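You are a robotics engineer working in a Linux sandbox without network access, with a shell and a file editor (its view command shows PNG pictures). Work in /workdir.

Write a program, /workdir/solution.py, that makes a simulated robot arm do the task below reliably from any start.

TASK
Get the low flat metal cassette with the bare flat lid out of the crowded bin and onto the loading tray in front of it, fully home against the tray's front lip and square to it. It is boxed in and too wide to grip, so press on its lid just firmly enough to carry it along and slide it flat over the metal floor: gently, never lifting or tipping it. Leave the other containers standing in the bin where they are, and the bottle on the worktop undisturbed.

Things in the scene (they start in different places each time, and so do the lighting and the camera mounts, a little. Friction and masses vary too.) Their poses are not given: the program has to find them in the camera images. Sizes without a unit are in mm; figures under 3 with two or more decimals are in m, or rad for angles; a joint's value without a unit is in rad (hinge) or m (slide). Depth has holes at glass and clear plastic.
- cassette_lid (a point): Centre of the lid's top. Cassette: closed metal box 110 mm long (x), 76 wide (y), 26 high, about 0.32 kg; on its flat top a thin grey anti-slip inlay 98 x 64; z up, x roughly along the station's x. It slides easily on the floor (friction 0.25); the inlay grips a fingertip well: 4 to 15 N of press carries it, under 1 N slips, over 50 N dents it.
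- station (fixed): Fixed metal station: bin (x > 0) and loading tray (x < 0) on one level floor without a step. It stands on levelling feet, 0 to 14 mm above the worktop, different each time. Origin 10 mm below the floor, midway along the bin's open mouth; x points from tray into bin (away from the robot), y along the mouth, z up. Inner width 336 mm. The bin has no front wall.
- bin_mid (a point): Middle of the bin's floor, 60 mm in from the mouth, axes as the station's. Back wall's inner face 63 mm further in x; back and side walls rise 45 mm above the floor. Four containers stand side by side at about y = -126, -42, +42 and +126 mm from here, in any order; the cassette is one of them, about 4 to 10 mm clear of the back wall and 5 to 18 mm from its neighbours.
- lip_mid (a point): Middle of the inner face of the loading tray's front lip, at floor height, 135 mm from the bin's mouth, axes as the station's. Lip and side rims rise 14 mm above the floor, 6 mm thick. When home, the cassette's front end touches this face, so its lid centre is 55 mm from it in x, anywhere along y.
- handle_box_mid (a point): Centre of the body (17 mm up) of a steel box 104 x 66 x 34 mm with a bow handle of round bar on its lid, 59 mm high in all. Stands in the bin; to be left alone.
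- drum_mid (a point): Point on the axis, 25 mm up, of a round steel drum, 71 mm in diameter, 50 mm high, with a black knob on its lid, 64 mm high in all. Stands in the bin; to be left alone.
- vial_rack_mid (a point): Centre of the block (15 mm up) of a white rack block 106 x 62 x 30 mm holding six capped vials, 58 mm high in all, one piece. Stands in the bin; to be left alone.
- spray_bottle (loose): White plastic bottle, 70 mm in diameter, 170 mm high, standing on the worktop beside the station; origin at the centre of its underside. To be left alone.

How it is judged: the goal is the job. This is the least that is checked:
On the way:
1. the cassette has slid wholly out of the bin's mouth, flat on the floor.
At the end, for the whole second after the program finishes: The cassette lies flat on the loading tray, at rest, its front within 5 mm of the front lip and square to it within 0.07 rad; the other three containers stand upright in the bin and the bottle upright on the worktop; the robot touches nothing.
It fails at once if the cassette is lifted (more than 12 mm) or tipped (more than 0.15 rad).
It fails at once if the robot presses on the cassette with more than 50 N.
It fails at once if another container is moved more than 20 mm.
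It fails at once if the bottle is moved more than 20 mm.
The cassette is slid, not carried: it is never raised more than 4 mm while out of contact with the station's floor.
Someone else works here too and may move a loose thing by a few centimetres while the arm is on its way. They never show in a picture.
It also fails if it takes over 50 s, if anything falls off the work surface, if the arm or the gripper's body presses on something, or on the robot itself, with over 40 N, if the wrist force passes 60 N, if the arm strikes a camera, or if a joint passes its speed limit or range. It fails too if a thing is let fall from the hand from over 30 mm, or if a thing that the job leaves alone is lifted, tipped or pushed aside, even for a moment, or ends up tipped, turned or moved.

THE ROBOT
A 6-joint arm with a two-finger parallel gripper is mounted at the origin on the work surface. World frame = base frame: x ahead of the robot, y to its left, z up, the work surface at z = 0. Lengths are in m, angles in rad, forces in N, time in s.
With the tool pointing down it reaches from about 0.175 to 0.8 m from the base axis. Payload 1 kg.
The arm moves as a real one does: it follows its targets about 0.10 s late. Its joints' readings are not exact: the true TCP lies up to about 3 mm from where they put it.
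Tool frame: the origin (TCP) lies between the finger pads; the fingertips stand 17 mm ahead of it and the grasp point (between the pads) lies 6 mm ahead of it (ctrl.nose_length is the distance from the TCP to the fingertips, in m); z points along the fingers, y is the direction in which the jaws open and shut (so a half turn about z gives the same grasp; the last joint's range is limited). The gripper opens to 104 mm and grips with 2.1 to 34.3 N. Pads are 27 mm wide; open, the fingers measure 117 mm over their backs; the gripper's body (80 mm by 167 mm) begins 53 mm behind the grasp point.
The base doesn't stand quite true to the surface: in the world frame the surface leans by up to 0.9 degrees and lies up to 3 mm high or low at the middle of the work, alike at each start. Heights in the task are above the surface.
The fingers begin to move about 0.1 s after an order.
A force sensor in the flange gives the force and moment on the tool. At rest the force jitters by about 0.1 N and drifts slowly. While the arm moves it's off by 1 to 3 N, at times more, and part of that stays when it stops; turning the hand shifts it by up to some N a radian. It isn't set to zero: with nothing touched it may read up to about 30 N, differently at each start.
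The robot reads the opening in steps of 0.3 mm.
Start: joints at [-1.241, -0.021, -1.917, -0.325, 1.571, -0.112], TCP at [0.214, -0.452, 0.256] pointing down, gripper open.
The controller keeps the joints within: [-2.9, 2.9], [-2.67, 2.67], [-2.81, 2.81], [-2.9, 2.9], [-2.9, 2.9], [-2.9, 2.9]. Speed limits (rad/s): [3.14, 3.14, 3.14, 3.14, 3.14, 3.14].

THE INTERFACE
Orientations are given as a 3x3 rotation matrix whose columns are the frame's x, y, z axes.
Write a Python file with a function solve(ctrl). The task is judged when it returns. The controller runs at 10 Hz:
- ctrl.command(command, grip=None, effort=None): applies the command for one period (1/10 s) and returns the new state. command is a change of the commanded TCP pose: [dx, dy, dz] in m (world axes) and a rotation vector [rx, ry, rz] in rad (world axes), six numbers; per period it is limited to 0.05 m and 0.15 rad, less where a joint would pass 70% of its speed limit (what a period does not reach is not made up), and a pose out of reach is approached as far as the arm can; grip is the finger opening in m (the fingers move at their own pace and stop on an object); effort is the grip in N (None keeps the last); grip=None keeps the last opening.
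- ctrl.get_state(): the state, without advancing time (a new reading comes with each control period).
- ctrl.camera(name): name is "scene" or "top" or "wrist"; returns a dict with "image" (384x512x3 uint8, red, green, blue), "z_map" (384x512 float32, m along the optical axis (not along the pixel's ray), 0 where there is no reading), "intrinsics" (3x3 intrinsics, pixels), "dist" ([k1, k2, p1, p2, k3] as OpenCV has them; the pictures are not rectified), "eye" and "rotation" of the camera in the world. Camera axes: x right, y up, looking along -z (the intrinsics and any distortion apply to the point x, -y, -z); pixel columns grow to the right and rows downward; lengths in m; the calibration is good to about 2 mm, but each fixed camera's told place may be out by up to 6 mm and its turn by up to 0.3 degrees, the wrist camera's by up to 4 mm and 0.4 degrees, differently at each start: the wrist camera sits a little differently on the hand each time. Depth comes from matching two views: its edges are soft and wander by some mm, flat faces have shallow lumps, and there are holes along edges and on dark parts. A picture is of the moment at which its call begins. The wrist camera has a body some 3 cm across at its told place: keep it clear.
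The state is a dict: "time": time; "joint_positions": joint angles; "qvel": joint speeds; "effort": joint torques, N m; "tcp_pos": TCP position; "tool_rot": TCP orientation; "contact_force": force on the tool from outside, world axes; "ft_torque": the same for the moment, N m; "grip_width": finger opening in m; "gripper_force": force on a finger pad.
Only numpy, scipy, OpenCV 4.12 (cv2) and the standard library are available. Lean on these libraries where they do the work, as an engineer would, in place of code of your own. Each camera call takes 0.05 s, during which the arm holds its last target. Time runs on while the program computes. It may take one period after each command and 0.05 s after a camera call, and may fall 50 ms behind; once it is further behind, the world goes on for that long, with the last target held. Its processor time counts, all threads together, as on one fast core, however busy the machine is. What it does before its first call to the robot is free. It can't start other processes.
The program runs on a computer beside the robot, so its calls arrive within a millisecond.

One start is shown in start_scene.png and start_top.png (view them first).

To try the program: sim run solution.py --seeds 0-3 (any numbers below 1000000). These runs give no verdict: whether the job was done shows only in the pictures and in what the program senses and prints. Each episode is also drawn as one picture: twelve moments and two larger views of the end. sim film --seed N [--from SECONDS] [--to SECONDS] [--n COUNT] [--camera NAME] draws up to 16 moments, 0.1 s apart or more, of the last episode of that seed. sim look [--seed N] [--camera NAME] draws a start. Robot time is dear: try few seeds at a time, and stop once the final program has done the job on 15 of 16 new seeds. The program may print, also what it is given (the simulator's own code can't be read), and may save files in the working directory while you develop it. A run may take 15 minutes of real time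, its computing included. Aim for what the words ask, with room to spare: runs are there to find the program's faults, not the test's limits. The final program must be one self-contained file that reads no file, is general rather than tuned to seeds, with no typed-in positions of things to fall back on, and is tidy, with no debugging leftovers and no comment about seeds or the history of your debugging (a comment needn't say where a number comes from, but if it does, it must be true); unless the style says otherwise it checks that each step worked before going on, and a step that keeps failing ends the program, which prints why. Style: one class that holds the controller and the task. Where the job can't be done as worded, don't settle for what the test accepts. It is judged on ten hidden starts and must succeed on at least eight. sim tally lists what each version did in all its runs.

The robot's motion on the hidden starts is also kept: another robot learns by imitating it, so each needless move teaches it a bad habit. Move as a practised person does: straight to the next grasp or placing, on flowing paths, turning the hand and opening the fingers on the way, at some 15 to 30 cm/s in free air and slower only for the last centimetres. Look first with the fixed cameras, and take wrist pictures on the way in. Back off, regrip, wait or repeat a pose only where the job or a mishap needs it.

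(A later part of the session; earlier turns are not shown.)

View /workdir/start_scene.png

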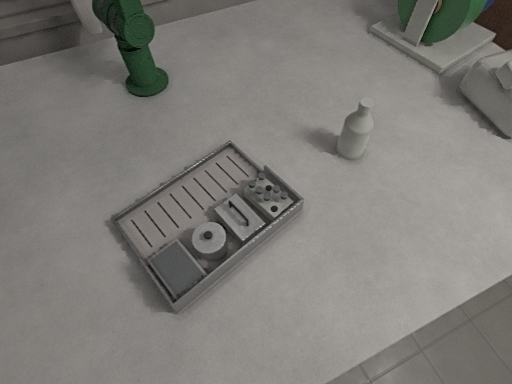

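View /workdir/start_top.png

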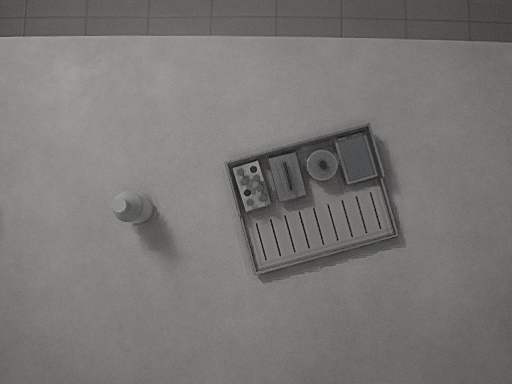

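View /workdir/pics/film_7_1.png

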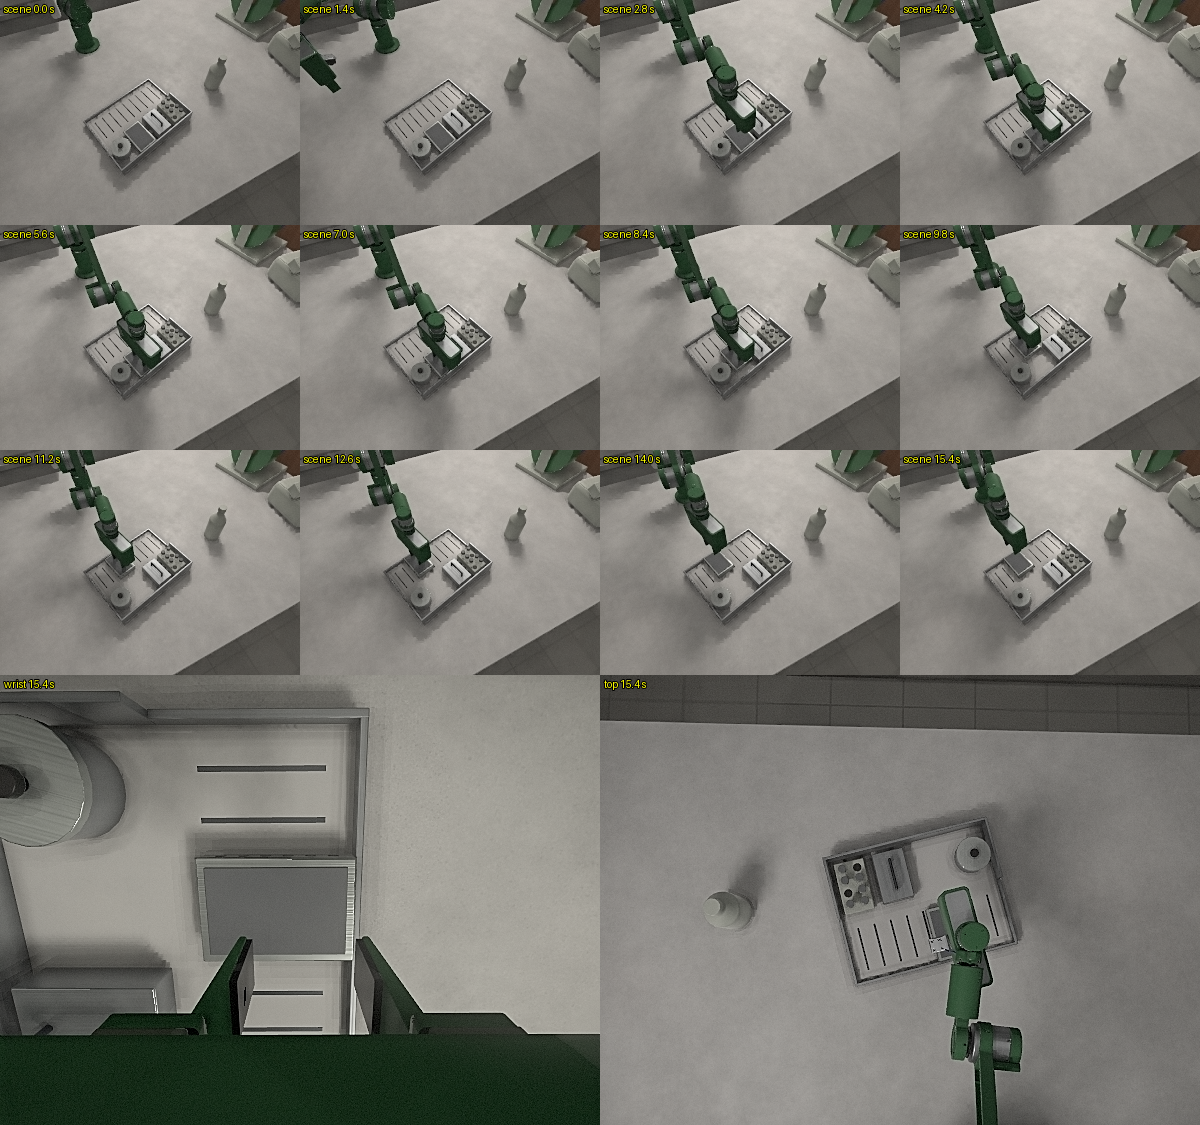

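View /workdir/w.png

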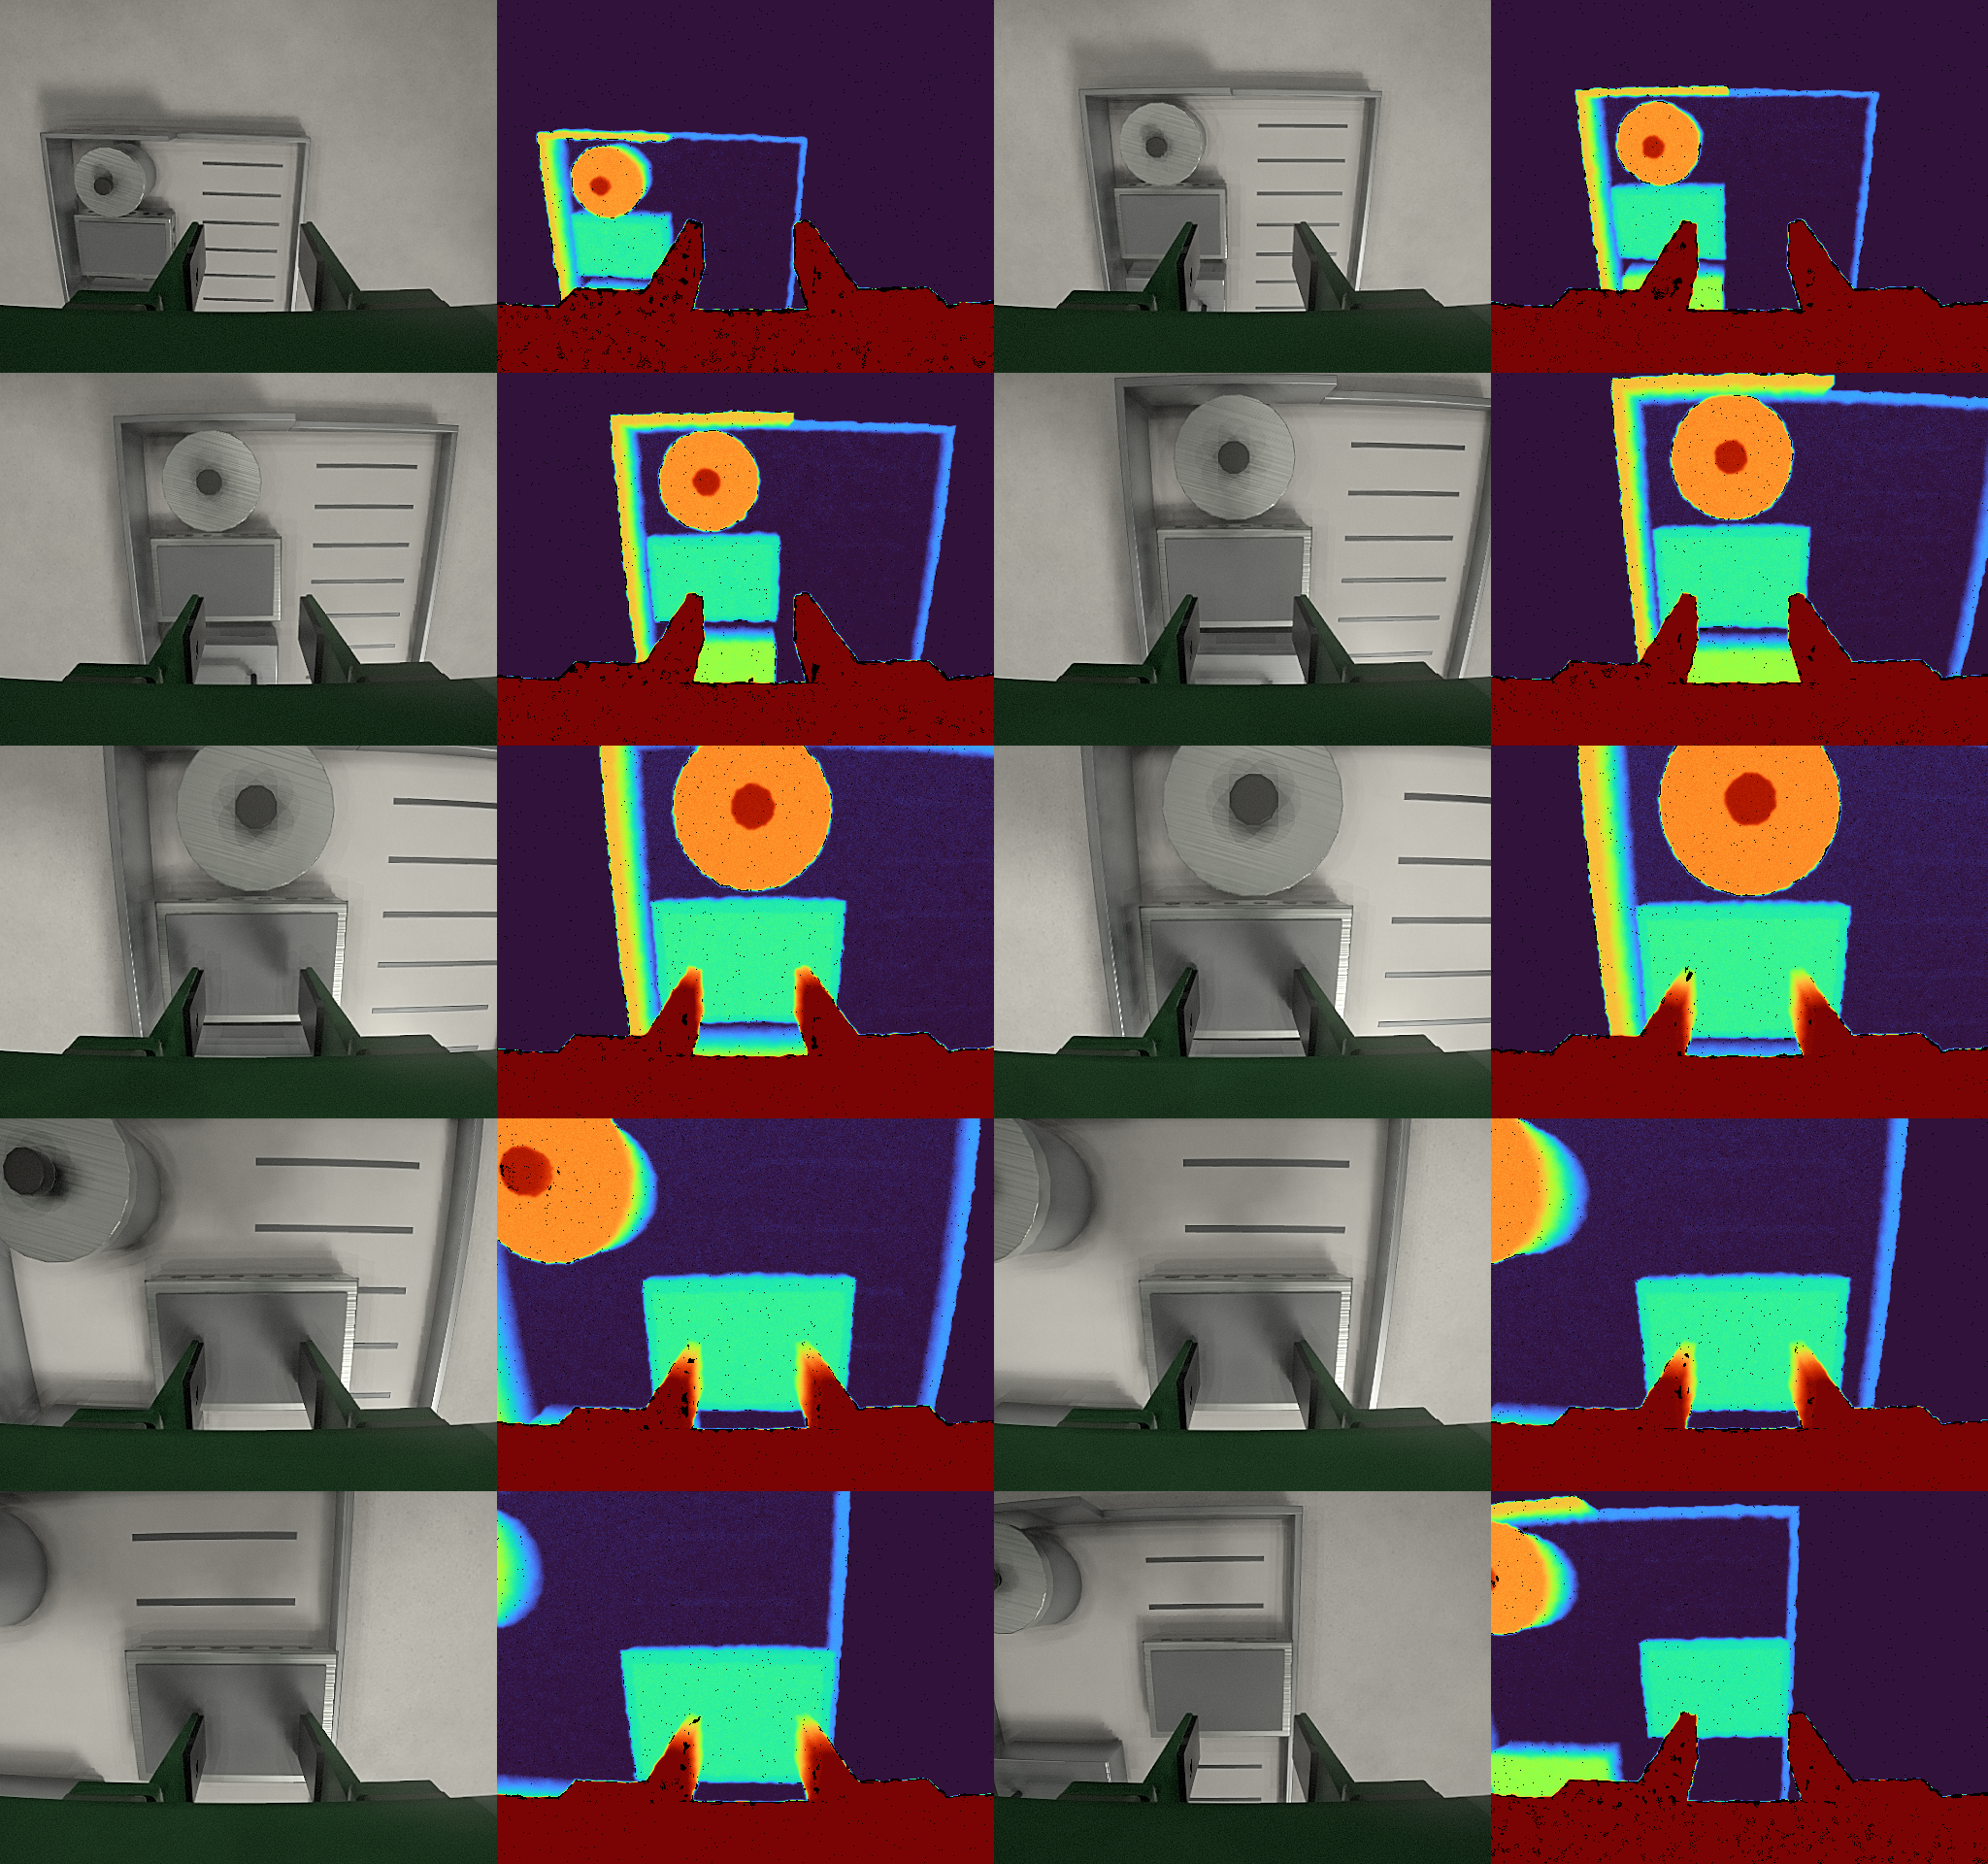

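```bash
cd /workdir; cat > solution.py <<'E'
"""Slide the flat cassette out of the bin and home against the tray's lip.

The fixed cameras find the station and the cassette's place in it. The hand
flies in on one curve while the wrist camera refines the aim, sets its
fingertips on the lid, and draws the cassette to the lip under a steady press.
"""
import cv2
import numpy as np
from scipy import ndimage
from scipy.optimize import least_squares
from scipy.spatial.transform import Rotation

PERIOD = 0.1

# Station frame used here: origin on the floor, midway along the bin's mouth.
LID_HALF = np.array([0.055, 0.038])
LID_HEIGHT = 0.026
SLOT_X = 0.060
SLOTS_Y = (-0.126, -0.042, 0.042, 0.126)
LIP_X = -0.135
BACK_X = 0.123
HALF_WIDTH = 0.168
RIM_HEIGHT = 0.014
RIM_THICKNESS = 0.006

# The jaws spread along the cassette, so the wrist camera looks from its side.
TOOL_IN_STATION = np.array([[0.0, -1.0, 0.0], [-1.0, 0.0, 0.0], [0.0, 0.0, -1.0]])
OPENING = 0.050
GRIP_EFFORT = 30.0

PRESS = 8.0             # N on the lid
STIFFNESS = 3300.0      # N/m of the arm when it presses down
TRAVEL_SPEED = 0.27
TRAVEL_ACCEL = 0.5
TOUCH_SPEED = 0.012
TOUCH_ZONE = 0.007      # height above the lid from which the hand feels its way
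SLIDE_SPEED = 0.09
SLIDE_ACCEL = 0.15
SEAT_SPEED = 0.015
HOME_GAP = 0.003
HOME_SKEW = 0.04
ATTEMPTS = 3


class StepFailed(Exception):
    """A step did not have its intended result."""


class CassetteSlider:
    def __init__(self, ctrl):
        self.ctrl = ctrl
        self.state = ctrl.get_state()
        self.rays = {}
        self.origin = self.axes = None      # station frame in the world
        self.lid = None                     # x, y, yaw in the station frame
        self.lid_z = LID_HEIGHT
        self.lane_shift = 0.0
        self.obstacles = None
        self.sent_pos = self.tip_world()
        self.sent_rot = Rotation.from_matrix(self.state["tool_rot"])
        self.aim_pos = self.aim_rot = None
        self.trim_pos = np.zeros(3)
        self.trim_rot = np.zeros(3)
        self.force_zero = np.zeros(3)

    # ------------------------------------------------------------ geometry

    def to_station(self, points):
        return (points - self.origin) @ self.axes

    def to_world(self, points):
        return points @ self.axes.T + self.origin

    def tip_world(self):
        return self.state["tcp_pos"] + self.ctrl.nose_length * self.state["tool_rot"][:, 2]

    def tip(self):
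        """Point midway between the fingertips, in the station frame."""
        return self.to_station(self.tip_world())

    def force(self):
        """Contact force on the hand, in the station frame."""
        return (self.state["contact_force"] - self.force_zero) @ self.axes

    def hand_rotation(self, yaw):
        turn = Rotation.from_rotvec([0.0, 0.0, yaw]).as_matrix()
        return Rotation.from_matrix(self.axes @ turn @ TOOL_IN_STATION)

    @staticmethod
    def fit_plane(points, tolerances):
        """Coefficients of z = a x + b y + c for the dominant, nearly level plane."""
        design = np.c_[points[:, :2], np.ones(len(points))]
        plane = np.array([0.0, 0.0, np.median(points[:, 2])])
        for tolerance in tolerances:
            near = np.abs(design @ plane - points[:, 2]) < tolerance
            plane = np.linalg.lstsq(design[near], points[near, 2], rcond=None)[0]
        return plane

    @staticmethod
    def in_lid_frame(xy, pose):
        c, s = np.cos(pose[2]), np.sin(pose[2])
        return (xy - pose[:2]) @ np.array([[c, -s], [s, c]])

    # ---------------------------------------------------------- perception

    def cloud(self, name, shot):
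        """World point of every pixel, NaN where there is no depth."""
        depth = shot["z_map"]
        if name not in self.rays:
            rows, cols = depth.shape
            pixels = np.dstack(np.meshgrid(np.arange(cols), np.arange(rows))).astype(np.float32)
            flat = cv2.undistortPoints(pixels.reshape(-1, 1, 2), shot["intrinsics"], shot["dist"])
            flat = flat.reshape(rows, cols, 2)
            self.rays[name] = np.dstack([flat[..., 0], -flat[..., 1], -np.ones_like(depth)])
        depth = np.where(depth > 0, depth, np.nan)
        return (self.rays[name] * depth[..., None]) @ shot["rotation"].T + shot["eye"]

    def find_station(self, points):
        """Worktop plane, station centre and station yaw from one fixed camera."""
        x, y, z = np.moveaxis(points, -1, 0)
        in_reach = (np.hypot(x, y) < 0.9) & (x > 0.15) & (np.abs(z) < 0.25)
        table = self.fit_plane(points[in_reach][::11], (0.02, 0.008, 0.005))
        height = z - table[0] * x - table[1] * y - table[2]
        raised = (in_reach & (height > 0.006) & (height < 0.11)).astype(np.uint8)
        raised = cv2.morphologyEx(raised, cv2.MORPH_CLOSE, np.ones((3, 3)))
        raised = cv2.morphologyEx(raised, cv2.MORPH_OPEN, np.ones((5, 5)))
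        labels, _ = ndimage.label(raised)
        size = np.array([BACK_X - LIP_X, 2 * HALF_WIDTH]) + 2 * RIM_THICKNESS
        for label in np.argsort(-np.bincount(labels.ravel())[1:])[:4] + 1:
            blob = points[(labels == label) & in_reach & (height > 0.012)]
            if len(blob) < 1000:
                continue
            centre, sides, angle = cv2.minAreaRect(blob[:, :2].astype(np.float32))
            if np.all(np.abs(np.sort(sides) - size) < 0.06):
                yaw = np.radians(angle if sides[0] < sides[1] else angle + 90)
                return np.r_[table, centre, (yaw + np.pi / 2) % np.pi - np.pi / 2]
        return None

    def survey(self):
        """Find the station, the cassette's slot and whatever stands tall."""
        shots = {name: self.ctrl.camera(name) for name in ("top", "scene")}
        clouds = [self.cloud(name, shot) for name, shot in shots.items()]
        fits = [fit for fit in map(self.find_station, clouds) if fit is not None]
        if not fits:
            raise StepFailed("neither fixed camera shows the station")
        slope_x, slope_y, level, x, y, yaw = np.mean(fits, axis=0)
        up = np.array([-slope_x, -slope_y, 1.0])
        up /= np.linalg.norm(up)
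        left = np.cross(up, [np.cos(yaw), np.sin(yaw), 0.0])
        left /= np.linalg.norm(left)
        self.axes = np.c_[np.cross(left, up), left, up]
        self.origin = (np.array([x, y, slope_x * x + slope_y * y + level])
                       - self.axes[:, 0] * (BACK_X + LIP_X) / 2)

        misfit = np.zeros(len(SLOTS_Y))
        floors = []
        for points in clouds:
            x, y, z = self.to_station(points.reshape(-1, 3)).T
            floors.append(np.median(z[(x > -0.11) & (x < -0.04) & (np.abs(y) < 0.14)]))
            for i, slot in enumerate(SLOTS_Y):
                top = z[(np.abs(x - SLOT_X) < 0.035) & (np.abs(y - slot) < 0.022)]
                misfit[i] += np.mean(np.abs(top - floors[-1] - LID_HEIGHT)) / len(clouds)
        if not misfit.min() < 0.008:
            raise StepFailed("no container in the bin has the cassette's low flat lid")
        self.origin += up * np.mean(floors)
        self.lid = np.array([SLOT_X, SLOTS_Y[np.argmin(misfit)], 0.0])

        points = clouds[0][::2, ::2].reshape(-1, 3)
        points = points[(points[:, 2] > 0.12) & (points[:, 2] < 0.22)]
        self.obstacles = self.to_station(points)

    def find_lid(self, points, shot):
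        """Pose and height of the lid near where it is expected, or None."""
        cell = 0.001
        local = np.abs(points[..., :2] - self.lid[:2])
        middle = points[(local[..., 0] < 0.03) & (local[..., 1] < 0.018)
                        & (np.abs(points[..., 2] - self.lid_z) < 0.015)]
        if len(middle) < 200:
            return None
        lid_z = np.median(middle[:, 2])

        # Heights relative to the lid, resampled onto a square grid in its plane.
        grid = np.dstack(np.meshgrid(np.arange(-110, 111), np.arange(-65, 66))) * cell + self.lid[:2]
        world = self.to_world(np.dstack([grid, np.full(grid.shape[:2], lid_z)]))
        seen = (world - shot["eye"]) @ shot["rotation"] * [1, -1, -1]
        pixels, _ = cv2.projectPoints(seen.reshape(-1, 3), np.zeros(3), np.zeros(3),
                                      shot["intrinsics"], shot["dist"])
        pixels = pixels.reshape(grid.shape).astype(np.float32)
        height = cv2.remap((points[..., 2] - lid_z).astype(np.float32), pixels, None,
                           cv2.INTER_NEAREST, borderValue=np.nan)
        level, below = np.abs(height) < 0.0025, height < -0.005

        vote = level.astype(np.float32) - (height < -0.0025) - 0.5 * (np.abs(height - 0.02) < 0.0175)
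        size = tuple(np.round(2 * LID_HALF / cell).astype(int))
        score = cv2.blur(vote.astype(np.float32), size, borderType=cv2.BORDER_CONSTANT)
        best = np.unravel_index(np.argmax(score), score.shape)
        if score[best] < 0.5:
            return None
        pose = np.r_[grid[best], self.lid[2]]

        brink = ndimage.binary_dilation(height > -0.005) & below
        brink &= ndimage.binary_dilation(level, iterations=4)
        edge = grid[brink]

        def off_outline(pose, xy):
            return np.max(np.abs(self.in_lid_frame(xy, pose)) - LID_HALF - cell, axis=1)

        for band in (0.007, 0.003):
            edge = edge[np.abs(off_outline(pose, edge)) < band]
            if len(edge) < 80:
                return None
            pose = least_squares(off_outline, pose, args=(edge,), loss="soft_l1", f_scale=0.001,
                                 x_scale=[1, 1, 20], max_nfev=12).x
        return pose, lid_z

    def find_lip(self, points):
        """The lip's inner face as x at y = 0 and its yaw, or None."""
        x, y, z = np.moveaxis(points, -1, 0)
        crest = ((np.abs(x - LIP_X) < 0.025) & (np.abs(y) < HALF_WIDTH - 0.02)
                 & (np.abs(z - (self.lid_z - LID_HEIGHT + RIM_HEIGHT)) < 0.002))
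        crest &= np.any(np.abs(points[..., :2] - self.lid[:2]) > LID_HALF + 0.012, axis=-1)
        if crest.sum() < 150 or np.ptp(y[crest]) < 0.04:
            return None
        dx, dy, x0, y0 = cv2.fitLine(points[crest][:, :2].astype(np.float32),
                                     cv2.DIST_L2, 0, 1e-4, 1e-3).ravel()
        return x0 - y0 * dx / dy + RIM_THICKNESS / 2, -np.arctan(dx / dy), np.ptp(y[crest])

    def side_gaps(self, points):
        """Free width to the right and left of the cassette on its way out of the bin."""
        x, y, z = np.moveaxis(points, -1, 0)
        taller = ((x > 0) & (x < self.lid[0] + 0.04)
                  & (z > self.lid_z + 0.002) & (z < self.lid_z + 0.03))
        offsets = y[taller] - self.lid[1]
        gaps = []
        for side in (-1, 1):
            beside = np.sort(side * offsets[side * offsets > LID_HALF[1] - 0.005])
            gaps.append(beside[20] - LID_HALF[1] if len(beside) > 20 else np.nan)
        return np.array(gaps)


def solve(ctrl):
    pass
E
cat > t2.py <<'E'
import pickle,glob,time,sys,numpy as np
from solution import *
np.set_printoptions(precision=4,suppress=True,linewidth=200)
class C:
    nose_length=.017
    def __init__(s,D): s.D=D
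    def get_state(s): return s.D['log'][0][3]
    def camera(s,n): return s.D[n]
D=pickle.load(open(sorted(glob.glob('data/q_*'))[-1],'rb'))
r=CassetteSlider(C(D)); t=time.process_time(); r.survey(); print(time.process_time()-t,r.origin,r.lid,len(r.obstacles))
for i,(c,s) in enumerate(D['w']):
    r.state=s; t=time.process_time()
    if i>5: r.lid[0]=max(r.tip()[0],-0.08)
    P=r.to_station(r.cloud('wrist',c)); t1=time.process_time()
    f=r.find_lid(P,c); t2=time.process_time()
    if f: r.lid,r.lid_z=f
    l=r.find_lip(P); g=r.side_gaps(P)
    k=(abs(P[...,2]-r.lid_z-0.024)<.002)&(abs(P[...,0]-.06)<.05)&(abs(P[...,1]+.126)<.045)
    print(r.tip(),f and np.r_[f],l and np.array(l),g,np.percentile(P[k][:,1],99.5).round(4) if k.any() else None,np.diff([t,t1,t2,time.process_time()]))
E
python3 t2.py
```

```text
0.10767833399999982 [0.564  0.0722 0.0071] [ 0.06  -0.042  0.   ] 96
[-0.0666 -0.1287  0.1853] [ 0.0619 -0.0498  0.0057  0.0282] [-0.1349  0.012   0.1794] [0.0012 0.006 ] -0.0971 [0.0917 0.064  0.0324]
[-0.0036 -0.0857  0.156 ] [ 0.0623 -0.0503  0.0172  0.0282] [-0.1349  0.0087  0.179 ] [0.0072 0.012 ] -0.0991 [0.0179 0.076  0.0325]
[ 0.0359 -0.0587  0.1202] [ 0.0627 -0.0507  0.0272  0.0283] [-0.1347  0.0057  0.1852] [0.0086 0.0164] -0.0997 [0.0161 0.0613 0.0126]
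[ 0.0543 -0.0487  0.0839] [ 0.0652 -0.051   0.0184  0.0286] [-0.1348  0.0121  0.1497] [0.0084 0.005 ] -0.1001 [0.0041 0.0148 0.0085]
[ 0.0599 -0.0447  0.0489] [ 0.0647 -0.0516  0.0165  0.0289] None [0.0082 0.0002] -0.1004 [0.0057 0.0141 0.0084]
[ 0.061  -0.0449  0.0313] [ 0.0658 -0.052   0.0119  0.0291] None [0.0078 0.0016] -0.1004 [0.0052 0.0132 0.0083]
[-0.0278 -0.0426  0.0316] [-0.0234 -0.0496  0.0263  0.0292] [-0.1343  0.0099  0.1493] [nan nan] -0.0993 [0.0044 0.014  0.0095]
[-0.0621 -0.0431  0.0317] [-0.058  -0.05    0.0311  0.0293] [-0.134   0.0089  0.1415] [nan nan] -0.1003 [0.0048 0.0151 0.0078]
[-0.0927 -0.0431  0.0319] [-0.0803 -0.0507  0.0301  0.0293] [-0.1331  0.002   0.1557] [nan nan] None [0.0039 0.0128 0.0079]
[-0.1007 -0.0461  0.0987] [-0.0795 -0.05    0.0217  0.0286] [-0.134   0.0054  0.2048] [nan nan] -0.0982 [0.0043 0.0142 0.0089]
```

```bash
cd /workdir; cat > t3.py <<'E'
exec(open('t2.py').read().split('for i,(c,s)')[0])
out=[]
for i,(c,s) in enumerate(D['w']):
    r.state=s
    if i>5: r.lid[0]=max(r.tip()[0],-0.08)
    P=r.to_station(r.cloud('wrist',c)); r.lid,r.lid_z=r.find_lid(P,c)
    cell=.0004
    grid=np.dstack(np.meshgrid(np.arange(-200,201),np.arange(-150,151)))*cell
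    cs,sn=np.cos(r.lid[2]),np.sin(r.lid[2]); grid=grid@np.array([[cs,sn],[-sn,cs]])+r.lid[:2]
    seen=(r.to_world(np.dstack([grid,np.full(grid.shape[:2],r.lid_z)]))-c['eye'])@c['rotation']*[1,-1,-1]
    px=cv2.projectPoints(seen.reshape(-1,3),np.zeros(3),np.zeros(3),c['intrinsics'],c['dist'])[0].reshape(grid.shape).astype(np.float32)
    im=cv2.remap(c['image'],px,None,cv2.INTER_LINEAR)
    h=cv2.remap((P[...,2]-r.lid_z).astype(np.float32),px,None,cv2.INTER_NEAREST)
    hc=cv2.applyColorMap(np.clip(np.nan_to_num(h,nan=-1)/0.03*255+128,0,255).astype(np.uint8),cv2.COLORMAP_TURBO)
    for a in(im,hc):
        cv2.rectangle(a,(200-137,150-95),(200+137,150+95),(0,0,255),1)
    out.append(np.hstack([im,hc]))
cv2.imwrite('w.png',np.vstack([np.hstack(out[i:i+2]) for i in range(0,10,2)]))
E
python3 t3.py
```

View /workdir/w.png

```text
0.11637899500000004 [0.564  0.0722 0.0071] [ 0.06  -0.042  0.   ] 96
```

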